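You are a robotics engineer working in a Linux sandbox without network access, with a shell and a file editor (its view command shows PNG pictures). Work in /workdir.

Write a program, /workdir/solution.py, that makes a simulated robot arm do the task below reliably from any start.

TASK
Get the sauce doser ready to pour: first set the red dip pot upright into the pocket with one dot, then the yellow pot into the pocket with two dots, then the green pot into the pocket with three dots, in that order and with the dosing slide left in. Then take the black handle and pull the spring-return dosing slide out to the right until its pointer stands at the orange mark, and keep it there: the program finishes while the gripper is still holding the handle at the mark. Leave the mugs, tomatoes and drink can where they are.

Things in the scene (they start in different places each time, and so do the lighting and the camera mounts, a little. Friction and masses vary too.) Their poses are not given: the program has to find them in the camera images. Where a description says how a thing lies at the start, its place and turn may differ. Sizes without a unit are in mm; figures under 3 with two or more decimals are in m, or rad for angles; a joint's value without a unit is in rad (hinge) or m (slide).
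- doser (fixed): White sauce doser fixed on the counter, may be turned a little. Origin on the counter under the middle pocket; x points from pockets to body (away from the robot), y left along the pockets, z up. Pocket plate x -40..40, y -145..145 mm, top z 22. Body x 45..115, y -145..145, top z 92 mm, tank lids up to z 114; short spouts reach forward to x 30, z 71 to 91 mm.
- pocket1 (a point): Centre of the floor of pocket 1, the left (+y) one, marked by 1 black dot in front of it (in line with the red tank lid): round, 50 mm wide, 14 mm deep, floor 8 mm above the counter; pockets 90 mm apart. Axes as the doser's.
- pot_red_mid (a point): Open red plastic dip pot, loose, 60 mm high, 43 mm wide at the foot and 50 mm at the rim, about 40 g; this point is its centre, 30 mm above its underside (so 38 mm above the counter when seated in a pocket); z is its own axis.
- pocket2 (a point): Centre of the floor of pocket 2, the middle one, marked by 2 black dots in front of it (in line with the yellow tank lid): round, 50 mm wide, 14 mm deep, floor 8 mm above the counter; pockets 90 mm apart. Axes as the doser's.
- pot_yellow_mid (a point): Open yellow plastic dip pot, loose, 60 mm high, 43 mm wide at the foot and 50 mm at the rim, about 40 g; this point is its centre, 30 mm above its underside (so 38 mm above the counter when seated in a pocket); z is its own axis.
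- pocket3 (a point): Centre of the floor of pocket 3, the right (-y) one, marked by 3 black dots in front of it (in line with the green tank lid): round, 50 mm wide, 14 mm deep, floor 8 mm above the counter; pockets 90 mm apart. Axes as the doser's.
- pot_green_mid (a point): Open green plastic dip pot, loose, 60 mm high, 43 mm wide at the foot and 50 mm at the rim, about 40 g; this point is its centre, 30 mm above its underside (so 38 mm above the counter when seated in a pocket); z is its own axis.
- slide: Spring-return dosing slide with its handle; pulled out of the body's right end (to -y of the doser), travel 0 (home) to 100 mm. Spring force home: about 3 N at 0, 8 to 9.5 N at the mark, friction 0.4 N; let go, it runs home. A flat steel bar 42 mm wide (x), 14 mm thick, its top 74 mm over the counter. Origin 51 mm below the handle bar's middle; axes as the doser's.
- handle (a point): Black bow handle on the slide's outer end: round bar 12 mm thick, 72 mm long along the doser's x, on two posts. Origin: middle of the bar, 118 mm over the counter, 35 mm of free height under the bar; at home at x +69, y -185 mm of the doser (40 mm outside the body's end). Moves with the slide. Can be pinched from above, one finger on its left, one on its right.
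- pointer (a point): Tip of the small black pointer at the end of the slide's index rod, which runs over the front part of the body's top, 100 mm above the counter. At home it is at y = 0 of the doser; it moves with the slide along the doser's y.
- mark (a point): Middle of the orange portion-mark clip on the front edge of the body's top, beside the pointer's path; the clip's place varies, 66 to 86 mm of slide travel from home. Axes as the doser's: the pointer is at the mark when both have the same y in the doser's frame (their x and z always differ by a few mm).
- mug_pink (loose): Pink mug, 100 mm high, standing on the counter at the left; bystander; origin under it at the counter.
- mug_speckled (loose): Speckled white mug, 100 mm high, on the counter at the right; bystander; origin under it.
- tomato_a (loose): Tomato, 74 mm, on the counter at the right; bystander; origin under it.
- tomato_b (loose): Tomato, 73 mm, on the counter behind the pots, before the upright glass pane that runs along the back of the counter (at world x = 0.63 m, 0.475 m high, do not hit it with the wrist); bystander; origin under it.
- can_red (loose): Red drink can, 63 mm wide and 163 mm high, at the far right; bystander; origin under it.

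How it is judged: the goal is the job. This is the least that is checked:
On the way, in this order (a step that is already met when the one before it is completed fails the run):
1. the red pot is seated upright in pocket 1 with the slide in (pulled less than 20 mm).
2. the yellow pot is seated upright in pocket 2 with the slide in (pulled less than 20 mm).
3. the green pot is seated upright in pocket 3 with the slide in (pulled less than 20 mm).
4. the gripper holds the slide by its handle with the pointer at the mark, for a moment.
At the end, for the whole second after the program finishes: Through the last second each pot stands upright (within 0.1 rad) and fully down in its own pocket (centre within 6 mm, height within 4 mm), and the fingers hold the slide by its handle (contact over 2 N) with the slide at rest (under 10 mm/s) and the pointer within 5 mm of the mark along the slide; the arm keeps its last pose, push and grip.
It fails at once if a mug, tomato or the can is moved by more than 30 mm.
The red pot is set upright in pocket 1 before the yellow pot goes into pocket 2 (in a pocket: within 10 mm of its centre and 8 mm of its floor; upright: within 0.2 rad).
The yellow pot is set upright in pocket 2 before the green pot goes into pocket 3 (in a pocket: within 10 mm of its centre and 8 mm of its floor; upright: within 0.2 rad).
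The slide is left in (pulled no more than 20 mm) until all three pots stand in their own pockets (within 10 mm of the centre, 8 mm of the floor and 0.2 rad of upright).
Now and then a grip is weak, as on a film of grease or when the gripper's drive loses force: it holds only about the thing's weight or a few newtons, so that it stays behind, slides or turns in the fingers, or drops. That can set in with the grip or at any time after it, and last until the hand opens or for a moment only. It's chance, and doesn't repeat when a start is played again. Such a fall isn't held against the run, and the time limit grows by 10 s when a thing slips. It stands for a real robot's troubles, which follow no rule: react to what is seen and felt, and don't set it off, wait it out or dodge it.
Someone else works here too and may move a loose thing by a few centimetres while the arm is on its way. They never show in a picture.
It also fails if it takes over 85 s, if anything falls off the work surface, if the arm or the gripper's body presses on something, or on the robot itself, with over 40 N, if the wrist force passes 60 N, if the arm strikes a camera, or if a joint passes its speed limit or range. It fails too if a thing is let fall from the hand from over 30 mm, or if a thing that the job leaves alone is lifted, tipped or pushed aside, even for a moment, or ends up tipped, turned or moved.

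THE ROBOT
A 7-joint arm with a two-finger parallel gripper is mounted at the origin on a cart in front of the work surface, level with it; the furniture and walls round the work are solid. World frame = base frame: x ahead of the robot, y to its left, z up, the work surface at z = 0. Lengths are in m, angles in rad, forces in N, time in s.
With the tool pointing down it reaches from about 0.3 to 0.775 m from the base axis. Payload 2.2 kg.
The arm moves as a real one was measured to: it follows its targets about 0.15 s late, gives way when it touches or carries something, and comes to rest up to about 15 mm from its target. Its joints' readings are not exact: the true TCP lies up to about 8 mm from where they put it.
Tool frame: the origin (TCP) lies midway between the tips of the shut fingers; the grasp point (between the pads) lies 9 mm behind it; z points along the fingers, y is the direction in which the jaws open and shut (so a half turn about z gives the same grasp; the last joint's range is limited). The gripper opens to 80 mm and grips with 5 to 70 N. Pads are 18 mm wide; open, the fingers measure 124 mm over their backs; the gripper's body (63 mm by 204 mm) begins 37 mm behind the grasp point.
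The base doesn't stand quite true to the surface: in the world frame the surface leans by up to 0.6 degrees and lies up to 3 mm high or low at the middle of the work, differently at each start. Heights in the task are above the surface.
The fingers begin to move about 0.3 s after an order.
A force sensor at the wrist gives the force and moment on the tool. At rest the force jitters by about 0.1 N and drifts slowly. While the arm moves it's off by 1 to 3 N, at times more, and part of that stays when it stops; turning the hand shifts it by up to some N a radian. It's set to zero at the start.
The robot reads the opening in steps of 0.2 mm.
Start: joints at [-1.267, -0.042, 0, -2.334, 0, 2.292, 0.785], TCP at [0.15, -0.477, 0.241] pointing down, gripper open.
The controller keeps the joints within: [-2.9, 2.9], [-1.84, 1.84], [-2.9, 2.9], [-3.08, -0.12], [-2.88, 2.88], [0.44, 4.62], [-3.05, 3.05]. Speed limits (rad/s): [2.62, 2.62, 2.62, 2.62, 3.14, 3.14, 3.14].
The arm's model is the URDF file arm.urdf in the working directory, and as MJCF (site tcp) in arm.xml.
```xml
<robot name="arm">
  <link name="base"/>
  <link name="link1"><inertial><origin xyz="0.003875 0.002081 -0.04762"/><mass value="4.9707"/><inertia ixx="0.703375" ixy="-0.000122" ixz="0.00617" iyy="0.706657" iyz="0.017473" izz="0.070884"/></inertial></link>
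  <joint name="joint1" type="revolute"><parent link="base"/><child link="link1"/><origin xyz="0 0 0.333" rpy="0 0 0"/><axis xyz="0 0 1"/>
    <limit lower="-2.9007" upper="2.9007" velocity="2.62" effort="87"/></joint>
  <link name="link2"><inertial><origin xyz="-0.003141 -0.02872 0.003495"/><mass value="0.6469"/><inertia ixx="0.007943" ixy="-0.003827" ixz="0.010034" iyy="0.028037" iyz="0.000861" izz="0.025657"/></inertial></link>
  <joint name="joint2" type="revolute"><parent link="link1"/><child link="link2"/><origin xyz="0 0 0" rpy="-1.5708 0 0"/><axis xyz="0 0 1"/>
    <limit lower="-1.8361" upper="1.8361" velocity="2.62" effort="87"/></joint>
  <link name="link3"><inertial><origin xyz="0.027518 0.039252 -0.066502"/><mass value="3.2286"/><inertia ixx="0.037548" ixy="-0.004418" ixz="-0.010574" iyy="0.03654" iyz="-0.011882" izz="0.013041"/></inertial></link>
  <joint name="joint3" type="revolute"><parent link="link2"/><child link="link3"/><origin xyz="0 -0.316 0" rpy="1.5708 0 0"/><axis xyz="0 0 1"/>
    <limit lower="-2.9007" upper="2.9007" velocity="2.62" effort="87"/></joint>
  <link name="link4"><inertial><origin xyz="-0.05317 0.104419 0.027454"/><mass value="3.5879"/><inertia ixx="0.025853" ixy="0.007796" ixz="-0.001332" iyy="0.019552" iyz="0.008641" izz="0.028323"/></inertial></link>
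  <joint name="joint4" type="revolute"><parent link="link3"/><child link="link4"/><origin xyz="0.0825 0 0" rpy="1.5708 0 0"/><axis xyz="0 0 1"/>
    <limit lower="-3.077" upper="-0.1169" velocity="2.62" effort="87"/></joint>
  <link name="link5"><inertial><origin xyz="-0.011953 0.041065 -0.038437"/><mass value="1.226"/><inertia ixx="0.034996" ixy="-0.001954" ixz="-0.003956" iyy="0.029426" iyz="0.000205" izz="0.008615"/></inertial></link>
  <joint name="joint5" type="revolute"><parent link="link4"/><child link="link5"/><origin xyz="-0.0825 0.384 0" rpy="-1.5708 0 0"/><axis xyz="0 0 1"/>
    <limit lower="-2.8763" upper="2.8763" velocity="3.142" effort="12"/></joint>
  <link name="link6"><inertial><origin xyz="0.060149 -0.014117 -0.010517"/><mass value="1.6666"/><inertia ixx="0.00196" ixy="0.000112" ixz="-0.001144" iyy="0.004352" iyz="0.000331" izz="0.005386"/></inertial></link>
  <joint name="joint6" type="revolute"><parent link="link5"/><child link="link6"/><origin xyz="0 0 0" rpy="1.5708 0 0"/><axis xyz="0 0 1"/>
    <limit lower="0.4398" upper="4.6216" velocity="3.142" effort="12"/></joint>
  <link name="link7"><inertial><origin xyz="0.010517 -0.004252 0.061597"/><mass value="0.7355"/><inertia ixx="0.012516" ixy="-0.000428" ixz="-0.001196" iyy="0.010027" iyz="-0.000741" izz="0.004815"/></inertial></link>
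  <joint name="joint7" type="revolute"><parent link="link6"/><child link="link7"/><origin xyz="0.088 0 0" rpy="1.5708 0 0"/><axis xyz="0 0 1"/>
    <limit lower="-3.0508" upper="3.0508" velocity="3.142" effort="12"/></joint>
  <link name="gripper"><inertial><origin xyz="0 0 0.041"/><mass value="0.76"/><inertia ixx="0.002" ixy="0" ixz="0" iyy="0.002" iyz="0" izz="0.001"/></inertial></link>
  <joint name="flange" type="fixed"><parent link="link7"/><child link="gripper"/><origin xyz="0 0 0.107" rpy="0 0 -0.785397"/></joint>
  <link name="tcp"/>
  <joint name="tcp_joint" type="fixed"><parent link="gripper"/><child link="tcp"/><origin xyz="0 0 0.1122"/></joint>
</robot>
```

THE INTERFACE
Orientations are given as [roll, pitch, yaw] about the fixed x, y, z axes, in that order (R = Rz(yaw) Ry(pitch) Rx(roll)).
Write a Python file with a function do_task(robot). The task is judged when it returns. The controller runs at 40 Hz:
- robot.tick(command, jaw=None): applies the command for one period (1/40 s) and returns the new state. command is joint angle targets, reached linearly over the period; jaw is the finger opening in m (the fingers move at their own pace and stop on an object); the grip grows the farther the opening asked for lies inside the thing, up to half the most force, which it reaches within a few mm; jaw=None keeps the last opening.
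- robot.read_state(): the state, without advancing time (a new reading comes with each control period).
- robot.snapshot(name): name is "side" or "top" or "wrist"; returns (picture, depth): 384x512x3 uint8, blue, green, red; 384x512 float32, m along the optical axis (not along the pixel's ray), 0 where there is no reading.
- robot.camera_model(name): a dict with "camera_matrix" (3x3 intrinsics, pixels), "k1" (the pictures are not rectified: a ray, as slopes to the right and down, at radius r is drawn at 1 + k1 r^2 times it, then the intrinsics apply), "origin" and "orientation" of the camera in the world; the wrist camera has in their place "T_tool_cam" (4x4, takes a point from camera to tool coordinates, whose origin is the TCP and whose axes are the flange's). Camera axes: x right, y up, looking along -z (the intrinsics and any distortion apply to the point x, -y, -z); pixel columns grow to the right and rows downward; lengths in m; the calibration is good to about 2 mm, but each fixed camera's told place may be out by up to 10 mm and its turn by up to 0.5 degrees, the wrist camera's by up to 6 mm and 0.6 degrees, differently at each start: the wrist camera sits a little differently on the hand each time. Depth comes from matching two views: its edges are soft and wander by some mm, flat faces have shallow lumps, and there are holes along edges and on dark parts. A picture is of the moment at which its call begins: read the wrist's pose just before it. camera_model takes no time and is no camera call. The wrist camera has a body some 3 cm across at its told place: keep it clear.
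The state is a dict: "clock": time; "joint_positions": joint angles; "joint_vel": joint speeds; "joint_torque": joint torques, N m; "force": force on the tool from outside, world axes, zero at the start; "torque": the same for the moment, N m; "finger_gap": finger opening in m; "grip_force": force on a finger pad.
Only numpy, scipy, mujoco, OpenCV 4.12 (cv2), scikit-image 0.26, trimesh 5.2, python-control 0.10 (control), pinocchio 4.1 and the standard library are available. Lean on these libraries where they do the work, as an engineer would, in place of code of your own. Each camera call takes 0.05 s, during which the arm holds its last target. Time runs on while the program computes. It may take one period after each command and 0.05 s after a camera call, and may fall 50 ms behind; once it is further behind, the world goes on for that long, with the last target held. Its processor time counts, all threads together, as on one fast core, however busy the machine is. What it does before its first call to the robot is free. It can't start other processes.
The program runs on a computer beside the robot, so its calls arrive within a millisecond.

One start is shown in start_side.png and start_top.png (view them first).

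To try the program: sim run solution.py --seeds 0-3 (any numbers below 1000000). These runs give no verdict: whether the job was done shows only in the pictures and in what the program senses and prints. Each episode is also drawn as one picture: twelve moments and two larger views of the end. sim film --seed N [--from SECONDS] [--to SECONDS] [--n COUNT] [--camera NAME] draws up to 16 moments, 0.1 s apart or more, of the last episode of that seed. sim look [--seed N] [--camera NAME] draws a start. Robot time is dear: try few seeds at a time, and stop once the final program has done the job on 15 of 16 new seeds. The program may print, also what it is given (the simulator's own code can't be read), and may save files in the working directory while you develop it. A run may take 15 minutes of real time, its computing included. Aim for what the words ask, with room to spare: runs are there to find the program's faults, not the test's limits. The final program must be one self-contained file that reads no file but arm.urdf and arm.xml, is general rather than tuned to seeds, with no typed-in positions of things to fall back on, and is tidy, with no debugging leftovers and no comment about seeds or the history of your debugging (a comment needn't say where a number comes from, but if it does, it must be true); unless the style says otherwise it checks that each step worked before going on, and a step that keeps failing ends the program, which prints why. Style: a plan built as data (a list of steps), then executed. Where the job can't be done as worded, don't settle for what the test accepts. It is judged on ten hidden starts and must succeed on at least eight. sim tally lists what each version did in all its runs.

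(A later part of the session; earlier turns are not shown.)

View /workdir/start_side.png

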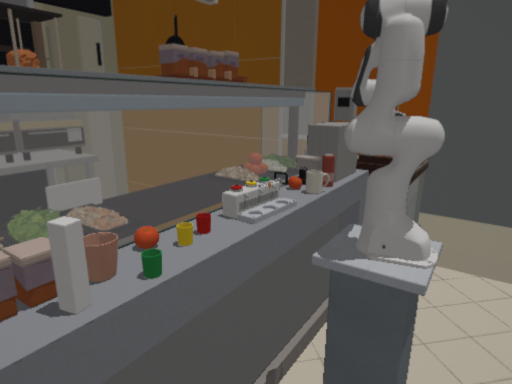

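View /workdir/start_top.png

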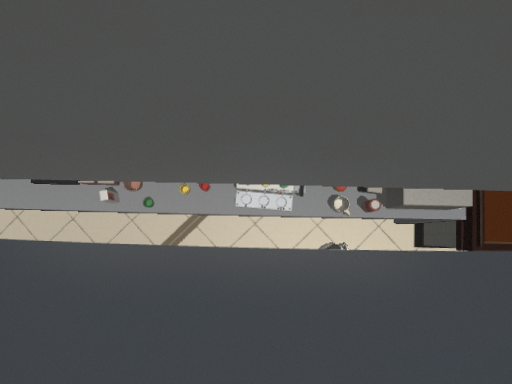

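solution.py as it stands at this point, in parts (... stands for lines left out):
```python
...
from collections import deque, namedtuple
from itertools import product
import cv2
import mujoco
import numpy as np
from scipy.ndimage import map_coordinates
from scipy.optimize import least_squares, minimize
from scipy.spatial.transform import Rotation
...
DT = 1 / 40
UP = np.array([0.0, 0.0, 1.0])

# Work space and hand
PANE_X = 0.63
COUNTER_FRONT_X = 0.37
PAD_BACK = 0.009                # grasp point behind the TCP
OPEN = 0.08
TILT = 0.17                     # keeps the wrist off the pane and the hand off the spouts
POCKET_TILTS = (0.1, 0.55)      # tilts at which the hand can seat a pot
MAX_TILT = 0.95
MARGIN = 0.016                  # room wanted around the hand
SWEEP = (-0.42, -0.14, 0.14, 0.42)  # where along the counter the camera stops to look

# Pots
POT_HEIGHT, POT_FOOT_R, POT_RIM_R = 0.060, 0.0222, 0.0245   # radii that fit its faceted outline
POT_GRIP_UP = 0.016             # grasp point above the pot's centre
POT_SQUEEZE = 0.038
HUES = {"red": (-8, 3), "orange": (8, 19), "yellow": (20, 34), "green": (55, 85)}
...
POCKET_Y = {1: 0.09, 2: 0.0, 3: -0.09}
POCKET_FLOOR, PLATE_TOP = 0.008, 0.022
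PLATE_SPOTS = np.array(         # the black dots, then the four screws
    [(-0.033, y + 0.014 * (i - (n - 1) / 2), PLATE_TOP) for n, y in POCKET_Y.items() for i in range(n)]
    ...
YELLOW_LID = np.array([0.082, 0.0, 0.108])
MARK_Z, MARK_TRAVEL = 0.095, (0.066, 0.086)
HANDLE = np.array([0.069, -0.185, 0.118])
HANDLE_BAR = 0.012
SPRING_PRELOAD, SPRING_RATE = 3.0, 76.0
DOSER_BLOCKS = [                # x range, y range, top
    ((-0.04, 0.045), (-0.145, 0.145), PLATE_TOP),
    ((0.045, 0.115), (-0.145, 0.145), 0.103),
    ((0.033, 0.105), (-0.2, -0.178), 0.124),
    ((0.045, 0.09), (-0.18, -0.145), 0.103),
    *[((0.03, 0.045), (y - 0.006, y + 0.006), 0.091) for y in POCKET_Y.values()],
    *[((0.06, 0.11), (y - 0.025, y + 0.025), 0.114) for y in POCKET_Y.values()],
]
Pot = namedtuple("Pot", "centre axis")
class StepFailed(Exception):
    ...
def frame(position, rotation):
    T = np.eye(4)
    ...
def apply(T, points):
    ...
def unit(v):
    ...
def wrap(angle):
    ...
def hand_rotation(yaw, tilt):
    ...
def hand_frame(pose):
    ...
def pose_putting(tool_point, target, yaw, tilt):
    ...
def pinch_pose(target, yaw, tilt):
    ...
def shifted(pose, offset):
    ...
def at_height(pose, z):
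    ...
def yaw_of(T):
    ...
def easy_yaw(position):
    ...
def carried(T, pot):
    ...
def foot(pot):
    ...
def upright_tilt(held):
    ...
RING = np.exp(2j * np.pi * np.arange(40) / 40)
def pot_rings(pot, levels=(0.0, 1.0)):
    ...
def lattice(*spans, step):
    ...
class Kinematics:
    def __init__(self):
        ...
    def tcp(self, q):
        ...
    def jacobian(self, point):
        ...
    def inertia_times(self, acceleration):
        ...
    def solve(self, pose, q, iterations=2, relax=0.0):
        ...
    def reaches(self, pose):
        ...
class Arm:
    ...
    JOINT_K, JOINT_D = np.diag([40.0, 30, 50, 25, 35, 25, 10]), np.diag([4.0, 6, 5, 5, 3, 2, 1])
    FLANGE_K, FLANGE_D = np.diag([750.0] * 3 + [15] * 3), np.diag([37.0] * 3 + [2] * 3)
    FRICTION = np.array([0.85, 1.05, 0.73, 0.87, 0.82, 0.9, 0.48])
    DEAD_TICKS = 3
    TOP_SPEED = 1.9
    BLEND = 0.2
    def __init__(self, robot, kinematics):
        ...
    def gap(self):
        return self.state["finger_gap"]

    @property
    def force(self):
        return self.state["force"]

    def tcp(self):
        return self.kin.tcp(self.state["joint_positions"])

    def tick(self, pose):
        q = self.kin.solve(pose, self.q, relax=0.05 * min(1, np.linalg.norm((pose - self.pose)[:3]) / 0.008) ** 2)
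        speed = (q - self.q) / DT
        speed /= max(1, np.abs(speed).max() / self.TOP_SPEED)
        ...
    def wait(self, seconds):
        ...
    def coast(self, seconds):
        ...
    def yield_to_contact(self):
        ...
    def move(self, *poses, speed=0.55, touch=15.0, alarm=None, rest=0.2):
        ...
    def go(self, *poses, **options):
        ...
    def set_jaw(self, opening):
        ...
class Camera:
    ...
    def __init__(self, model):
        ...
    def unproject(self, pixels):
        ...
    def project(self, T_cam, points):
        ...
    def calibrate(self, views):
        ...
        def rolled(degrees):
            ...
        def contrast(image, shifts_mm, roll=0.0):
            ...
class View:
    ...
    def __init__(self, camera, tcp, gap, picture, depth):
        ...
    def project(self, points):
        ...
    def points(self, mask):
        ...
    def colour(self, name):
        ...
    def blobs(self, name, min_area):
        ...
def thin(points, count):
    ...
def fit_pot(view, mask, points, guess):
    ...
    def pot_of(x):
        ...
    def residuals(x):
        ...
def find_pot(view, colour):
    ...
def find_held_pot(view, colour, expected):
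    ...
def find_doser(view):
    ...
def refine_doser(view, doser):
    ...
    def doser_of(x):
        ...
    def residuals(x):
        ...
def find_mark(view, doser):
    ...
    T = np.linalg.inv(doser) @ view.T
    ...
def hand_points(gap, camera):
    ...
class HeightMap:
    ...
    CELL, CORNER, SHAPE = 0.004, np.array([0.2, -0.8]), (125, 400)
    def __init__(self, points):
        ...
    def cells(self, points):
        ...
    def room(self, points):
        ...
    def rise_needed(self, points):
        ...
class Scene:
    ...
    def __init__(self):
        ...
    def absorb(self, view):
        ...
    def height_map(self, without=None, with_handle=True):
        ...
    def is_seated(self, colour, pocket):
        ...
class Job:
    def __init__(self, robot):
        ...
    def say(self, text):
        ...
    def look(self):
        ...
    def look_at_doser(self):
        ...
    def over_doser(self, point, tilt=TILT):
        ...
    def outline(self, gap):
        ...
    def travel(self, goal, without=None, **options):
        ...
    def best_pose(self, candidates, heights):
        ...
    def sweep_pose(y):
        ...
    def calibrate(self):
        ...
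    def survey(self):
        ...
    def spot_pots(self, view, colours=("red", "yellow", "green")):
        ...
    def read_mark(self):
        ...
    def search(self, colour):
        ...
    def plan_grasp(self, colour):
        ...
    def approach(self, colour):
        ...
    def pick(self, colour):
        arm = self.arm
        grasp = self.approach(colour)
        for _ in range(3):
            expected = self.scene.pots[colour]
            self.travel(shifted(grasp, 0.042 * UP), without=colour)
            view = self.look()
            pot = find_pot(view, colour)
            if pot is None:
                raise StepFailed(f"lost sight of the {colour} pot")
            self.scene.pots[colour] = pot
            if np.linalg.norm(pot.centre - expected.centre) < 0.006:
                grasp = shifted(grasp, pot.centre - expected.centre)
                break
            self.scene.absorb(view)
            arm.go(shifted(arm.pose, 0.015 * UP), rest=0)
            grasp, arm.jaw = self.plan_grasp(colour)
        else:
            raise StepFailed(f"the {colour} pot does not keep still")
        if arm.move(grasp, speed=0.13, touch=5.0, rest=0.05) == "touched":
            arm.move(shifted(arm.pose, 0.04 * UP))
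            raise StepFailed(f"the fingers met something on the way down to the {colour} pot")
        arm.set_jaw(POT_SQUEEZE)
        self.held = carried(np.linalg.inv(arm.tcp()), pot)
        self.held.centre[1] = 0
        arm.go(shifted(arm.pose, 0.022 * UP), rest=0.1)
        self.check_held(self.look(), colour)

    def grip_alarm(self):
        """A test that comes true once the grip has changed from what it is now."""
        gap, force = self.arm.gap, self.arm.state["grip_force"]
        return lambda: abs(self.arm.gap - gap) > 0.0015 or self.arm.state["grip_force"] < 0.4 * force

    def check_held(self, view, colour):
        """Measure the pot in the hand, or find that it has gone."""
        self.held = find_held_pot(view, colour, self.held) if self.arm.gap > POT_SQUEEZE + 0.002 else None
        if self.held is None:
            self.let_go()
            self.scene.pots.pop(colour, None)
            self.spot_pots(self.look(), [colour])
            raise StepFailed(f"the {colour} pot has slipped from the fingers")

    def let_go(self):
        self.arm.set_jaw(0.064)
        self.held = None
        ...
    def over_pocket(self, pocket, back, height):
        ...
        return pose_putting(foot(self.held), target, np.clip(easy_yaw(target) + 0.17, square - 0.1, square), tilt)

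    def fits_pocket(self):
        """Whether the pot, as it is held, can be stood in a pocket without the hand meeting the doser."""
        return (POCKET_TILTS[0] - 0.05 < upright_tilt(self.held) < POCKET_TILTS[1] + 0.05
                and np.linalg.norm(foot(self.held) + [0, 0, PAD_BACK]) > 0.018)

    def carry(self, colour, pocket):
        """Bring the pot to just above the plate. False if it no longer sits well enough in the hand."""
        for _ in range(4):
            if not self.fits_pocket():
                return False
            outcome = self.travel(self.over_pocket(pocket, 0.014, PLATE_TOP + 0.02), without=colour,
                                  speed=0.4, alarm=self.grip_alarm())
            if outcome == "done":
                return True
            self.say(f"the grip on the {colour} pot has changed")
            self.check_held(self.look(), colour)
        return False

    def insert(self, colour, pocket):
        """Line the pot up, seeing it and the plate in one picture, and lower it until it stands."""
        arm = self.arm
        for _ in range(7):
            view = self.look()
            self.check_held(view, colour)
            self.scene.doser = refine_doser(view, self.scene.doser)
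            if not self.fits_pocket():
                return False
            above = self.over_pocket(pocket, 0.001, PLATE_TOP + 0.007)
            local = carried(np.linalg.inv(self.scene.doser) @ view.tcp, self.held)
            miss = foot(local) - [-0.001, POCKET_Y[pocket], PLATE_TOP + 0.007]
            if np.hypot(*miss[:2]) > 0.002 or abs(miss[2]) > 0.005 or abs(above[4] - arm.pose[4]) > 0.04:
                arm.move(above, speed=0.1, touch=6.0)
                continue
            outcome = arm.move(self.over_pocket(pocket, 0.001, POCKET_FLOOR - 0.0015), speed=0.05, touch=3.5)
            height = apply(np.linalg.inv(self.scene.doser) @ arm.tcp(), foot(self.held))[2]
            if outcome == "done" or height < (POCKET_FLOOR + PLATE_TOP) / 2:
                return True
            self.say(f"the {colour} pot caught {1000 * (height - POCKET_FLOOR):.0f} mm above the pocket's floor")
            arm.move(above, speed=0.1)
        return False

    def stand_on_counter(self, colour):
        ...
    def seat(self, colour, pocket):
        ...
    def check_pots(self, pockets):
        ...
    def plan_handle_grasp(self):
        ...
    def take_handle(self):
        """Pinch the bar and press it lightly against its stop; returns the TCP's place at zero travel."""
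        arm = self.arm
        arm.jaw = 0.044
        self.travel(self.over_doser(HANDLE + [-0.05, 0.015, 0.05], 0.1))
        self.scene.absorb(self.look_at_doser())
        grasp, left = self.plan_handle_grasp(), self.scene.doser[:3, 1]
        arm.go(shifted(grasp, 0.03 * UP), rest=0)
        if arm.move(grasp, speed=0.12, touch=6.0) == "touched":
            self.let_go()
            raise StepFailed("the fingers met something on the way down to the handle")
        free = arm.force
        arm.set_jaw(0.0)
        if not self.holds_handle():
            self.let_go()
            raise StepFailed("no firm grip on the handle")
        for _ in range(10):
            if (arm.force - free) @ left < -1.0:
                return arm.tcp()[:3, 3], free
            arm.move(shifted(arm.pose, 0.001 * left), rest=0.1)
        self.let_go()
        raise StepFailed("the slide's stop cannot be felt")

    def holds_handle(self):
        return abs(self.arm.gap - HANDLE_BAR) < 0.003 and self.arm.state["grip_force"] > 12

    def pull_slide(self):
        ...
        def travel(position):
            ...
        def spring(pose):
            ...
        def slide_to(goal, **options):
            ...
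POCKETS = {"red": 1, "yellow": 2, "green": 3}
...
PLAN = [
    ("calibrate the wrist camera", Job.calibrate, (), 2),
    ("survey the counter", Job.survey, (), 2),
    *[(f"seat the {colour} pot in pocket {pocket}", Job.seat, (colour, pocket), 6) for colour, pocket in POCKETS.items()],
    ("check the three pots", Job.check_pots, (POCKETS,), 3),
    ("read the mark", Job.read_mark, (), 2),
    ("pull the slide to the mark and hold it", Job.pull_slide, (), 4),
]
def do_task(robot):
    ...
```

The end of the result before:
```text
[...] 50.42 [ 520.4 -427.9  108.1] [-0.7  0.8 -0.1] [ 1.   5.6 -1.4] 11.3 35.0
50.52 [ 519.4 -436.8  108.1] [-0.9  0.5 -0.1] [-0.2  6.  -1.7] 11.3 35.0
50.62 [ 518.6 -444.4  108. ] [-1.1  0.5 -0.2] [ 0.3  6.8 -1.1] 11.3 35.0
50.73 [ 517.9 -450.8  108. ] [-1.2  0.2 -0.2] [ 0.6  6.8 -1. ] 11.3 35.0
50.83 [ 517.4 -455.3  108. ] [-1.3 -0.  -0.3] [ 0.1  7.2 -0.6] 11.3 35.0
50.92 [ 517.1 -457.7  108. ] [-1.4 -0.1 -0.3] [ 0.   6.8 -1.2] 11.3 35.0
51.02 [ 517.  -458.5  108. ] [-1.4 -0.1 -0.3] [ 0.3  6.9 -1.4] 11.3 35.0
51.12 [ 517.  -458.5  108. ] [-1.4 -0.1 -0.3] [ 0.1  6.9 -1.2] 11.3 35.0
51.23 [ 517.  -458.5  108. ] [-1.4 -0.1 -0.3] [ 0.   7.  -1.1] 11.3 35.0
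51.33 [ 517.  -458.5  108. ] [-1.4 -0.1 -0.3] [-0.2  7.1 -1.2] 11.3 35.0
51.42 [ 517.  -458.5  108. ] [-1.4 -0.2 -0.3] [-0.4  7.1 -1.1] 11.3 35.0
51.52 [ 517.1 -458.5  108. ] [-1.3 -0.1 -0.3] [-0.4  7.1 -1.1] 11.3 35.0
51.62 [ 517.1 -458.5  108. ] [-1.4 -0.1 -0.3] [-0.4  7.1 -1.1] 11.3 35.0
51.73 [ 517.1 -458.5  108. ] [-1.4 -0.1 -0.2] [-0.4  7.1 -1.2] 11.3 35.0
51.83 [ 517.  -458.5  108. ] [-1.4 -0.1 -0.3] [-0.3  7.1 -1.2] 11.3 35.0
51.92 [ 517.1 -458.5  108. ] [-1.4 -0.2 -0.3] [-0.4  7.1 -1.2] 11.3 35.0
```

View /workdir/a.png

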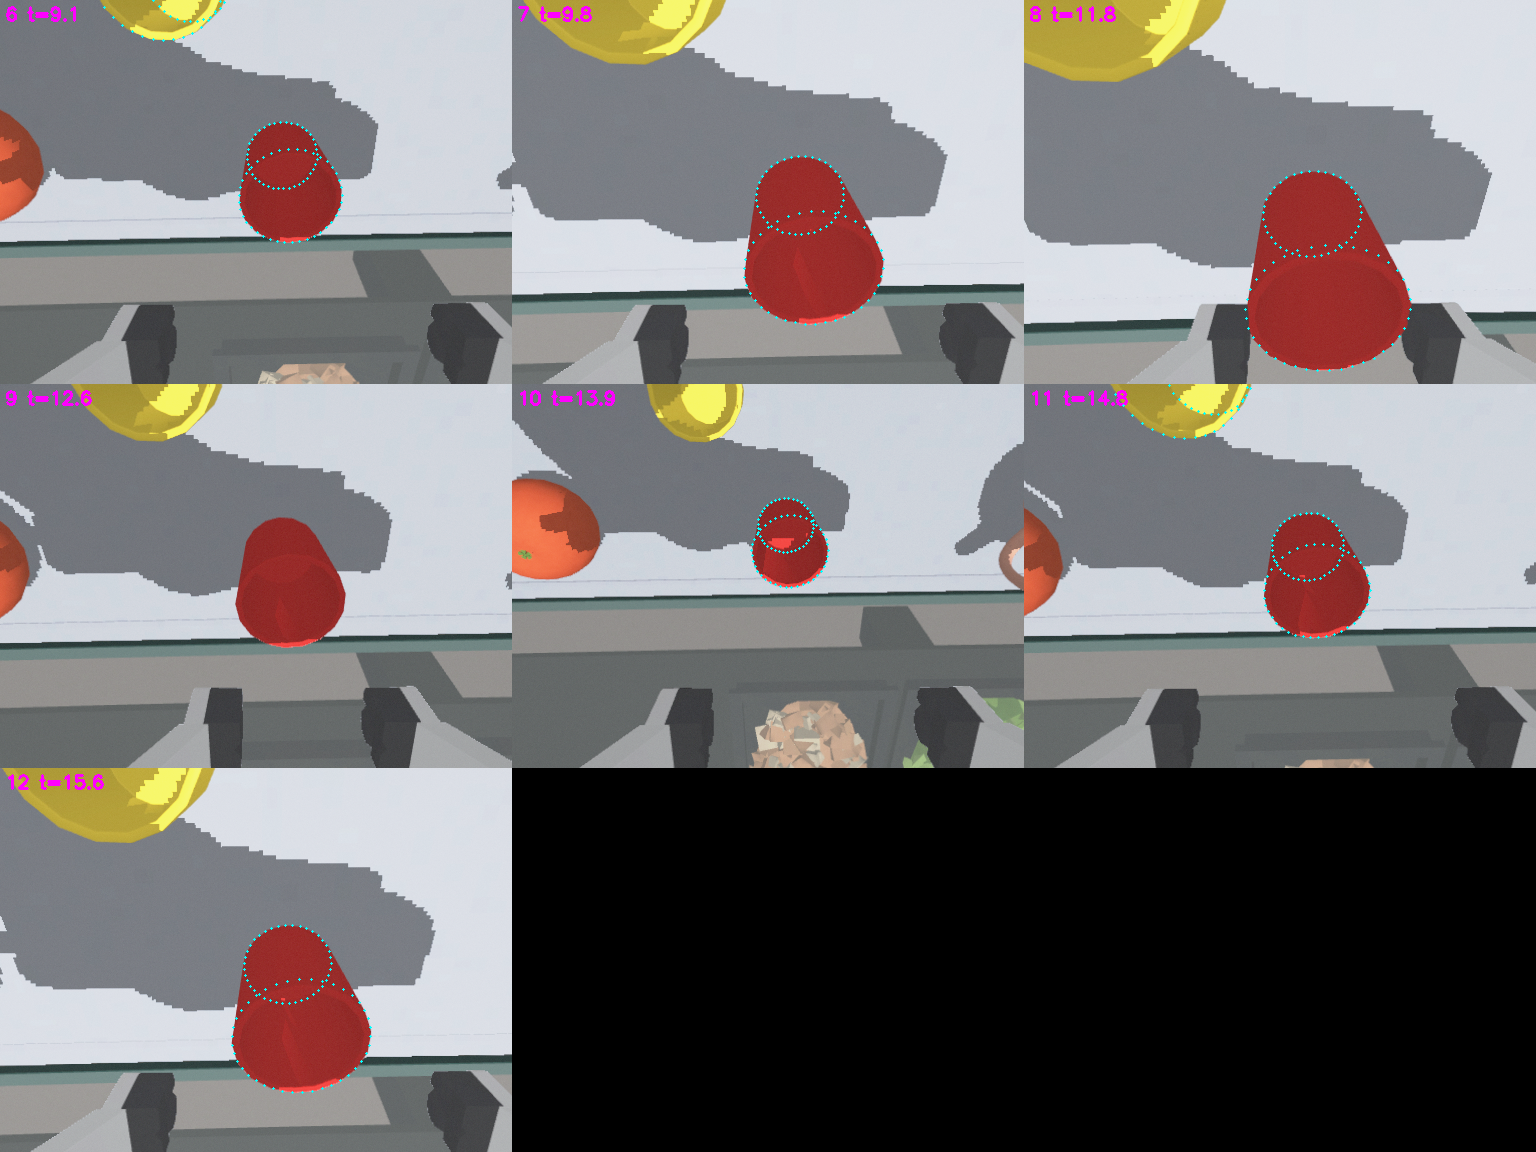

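```bash
cd /workdir; python3 - <<'E'
s=open('solution.py').read()
s=s.replace('''    def tcp(self):
        return self.kin''','''    @property
    def grips_firmly(self):
        return self.state["grip_force"] > FIRM_GRIP

    def tcp(self):
        return self.kin''')
s=s.replace("OPEN = 0.08\n","OPEN = 0.08\nFIRM_GRIP = 12.0                # N on a pad\n")
s=s.replace('and self.arm.state["grip_force"] > 12','and self.arm.grips_firmly')
a=s.index("        arm.set_jaw(POT_SQUEEZE)");b=s.index("    def check_held")
s=s[:a]+'''        arm.set_jaw(POT_SQUEEZE)
        if arm.grips_firmly:
            self.held = carried(np.linalg.inv(arm.tcp()), pot)
            self.held.centre[1] = 0
            arm.go(shifted(grasp, 0.018 * UP), alarm=self.grip_alarm(), rest=0.1)
            self.check_held(self.look(), colour)
            if arm.grips_firmly and self.held_deep():
                return
            lifted = apply(arm.tcp(), self.held.centre)[2] - pot.centre[2]
            arm.move(shifted(arm.pose, -max(lifted, 0) * UP), speed=0.08, touch=4.0)
        self.let_go()
        raise StepFailed(f"the grip on the {colour} pot is poor")

    def grip_alarm(self):
        """A test that comes true once the grip has changed from what it is now."""
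        gap, force = self.arm.gap, self.arm.state["grip_force"]
        return lambda: abs(self.arm.gap - gap) > 0.0015 or self.arm.state["grip_force"] < 0.4 * force

    def held_depth(self):
        """How far up the pot's axis, from its foot, the pads are."""
        return (np.array([0, 0, -PAD_BACK]) - foot(self.held)) @ self.held.axis

'''+s[b:]
s=s.replace("self.held_deep()","self.held_depth() < POT_HEIGHT - 0.004")
s=s.replace("np.linalg.norm(foot(self.held) + [0, 0, PAD_BACK]) > 0.018","self.held_depth() > 0.025")
a=s.index("    def carry(self");b=s.index("    def insert(")
s=s[:a]+'''    def carry(self, colour, pocket):
        """Bring the pot to just above the plate. False if it no longer sits well enough in the hand."""
        arm = self.arm
        for _ in range(4):
            goal = self.over_pocket(pocket, 0.014, PLATE_TOP + 0.02)
            far = np.linalg.norm((goal - arm.pose)[:2]) > 0.15
            if not self.fits_pocket() or (far and not arm.grips_firmly):
                return False
            if self.travel(goal, without=colour, speed=0.33, alarm=self.grip_alarm()) == "done":
                return True
            self.say(f"the grip on the {colour} pot has changed")
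            self.check_held(self.look(), colour)
        return False

'''+s[b:]
s=s.replace("        arm.go(shifted(grasp, 0.03 * UP), rest=0)\n","        grasp = shifted(grasp, 0.002 * left)\n        arm.go(shifted(grasp, 0.03 * UP), rest=0)\n")
open('solution.py','w').write(s)
E
cat solution.py > t1.py; cat >> t1.py <<'E'
def do_task(robot):
    j=Job(robot);j.calibrate();j.survey();a=j.arm
    j.read_mark();v=j.look_at_doser();cv2.imwrite('mk%d.png'%(j.mark_travel*1e4),cv2.resize(v.picture[200:330,170:450],None,fx=5,fy=5,interpolation=2))
    a.jaw=0;j.travel(j.over_doser([-.012,.045,.07],.1));j.look_at_doser()
    a.move(j.over_doser([-.012,.045,.032],.1));a.move(j.over_doser([-.012,.045,.012],.1),speed=.02,touch=3);print('tip at',apply(np.linalg.inv(j.scene.doser),a.tcp()[:3,3])*1e3)
    a.move(shifted(a.pose,.1*UP))
    th=j.take_handle;H=[]
    def t(): H.append(th());return H[-1]
    j.take_handle=t;j.pull_slide();r=-j.scene.doser[:3,1];home,free=H[-1];print('home in doser',apply(np.linalg.inv(j.scene.doser),home)*1e3)
    a.move(shifted(a.pose,(.095-j.mark_travel)*r),speed=.05)
    for i in range(6):
        a.move(shifted(a.pose,.002*r),rest=.25);print('%.1f %.1f'%((a.tcp()[:3,3]-home)@r*1e3,(free-a.force)@r))
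E
sim run t1.py --seeds 1-2; python3 -c "
import cv2,glob,numpy as np
f=sorted(glob.glob('mk*.png'));print(f);cv2.imwrite('a.png',np.vstack([cv2.imread(x) for x in f]))"
```

View /workdir/a.png

```text
seed 1: ran (26.07 s, 0.14 s of it while the program computed)
  peaks (forces smoothed over 0.04 s; joint_speed as a share of its limit): {'wrist_N': 24.78, 'joint_speed': 0.63}
  printed:
    [  4.0 s] camera mount corrected by [2.1 5.8 3.8] mm
    [ 10.4 s] the mark is at 76.8 mm of travel
    tip at [-11.92628021  44.9318074   25.89860558]
    [ 20.9 s] holding the slide +0.6 mm from the mark against 9.0 N
    home in doser [  70.01761906 -182.58977524  109.7385221 ]
    97.9 10.8
    100.0 11.2
    101.2 12.9
    101.3 15.8
    101.4 18.9
    101.6 22.2
seed 2: ran (24.9 s)
  peaks (forces smoothed over 0.04 s; joint_speed as a share of its limit): {'wrist_N': 20.87, 'joint_speed': 0.54}
  printed:
    [  4.0 s] camera mount corrected by [4.3 0.7 2.2] mm
    [ 10.0 s] the mark is at 71.5 mm of travel
    tip at [-11.85869478  45.01668783  25.54679982]
    [ 19.5 s] holding the slide +0.1 mm from the mark against 9.0 N
    home in doser [  70.00700754 -183.96610725  109.82153173]
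    97.0 10.6
    99.0 10.7
    100.9 10.4
    101.3 12.5
    101.5 16.0
    101.6 18.7
seed 1 drawn, picture: /workdir/pics/film_35_1.png
seed 2 drawn, picture: /workdir/pics/film_35_2.png
2 run
['mk715.png', 'mk767.png']
```

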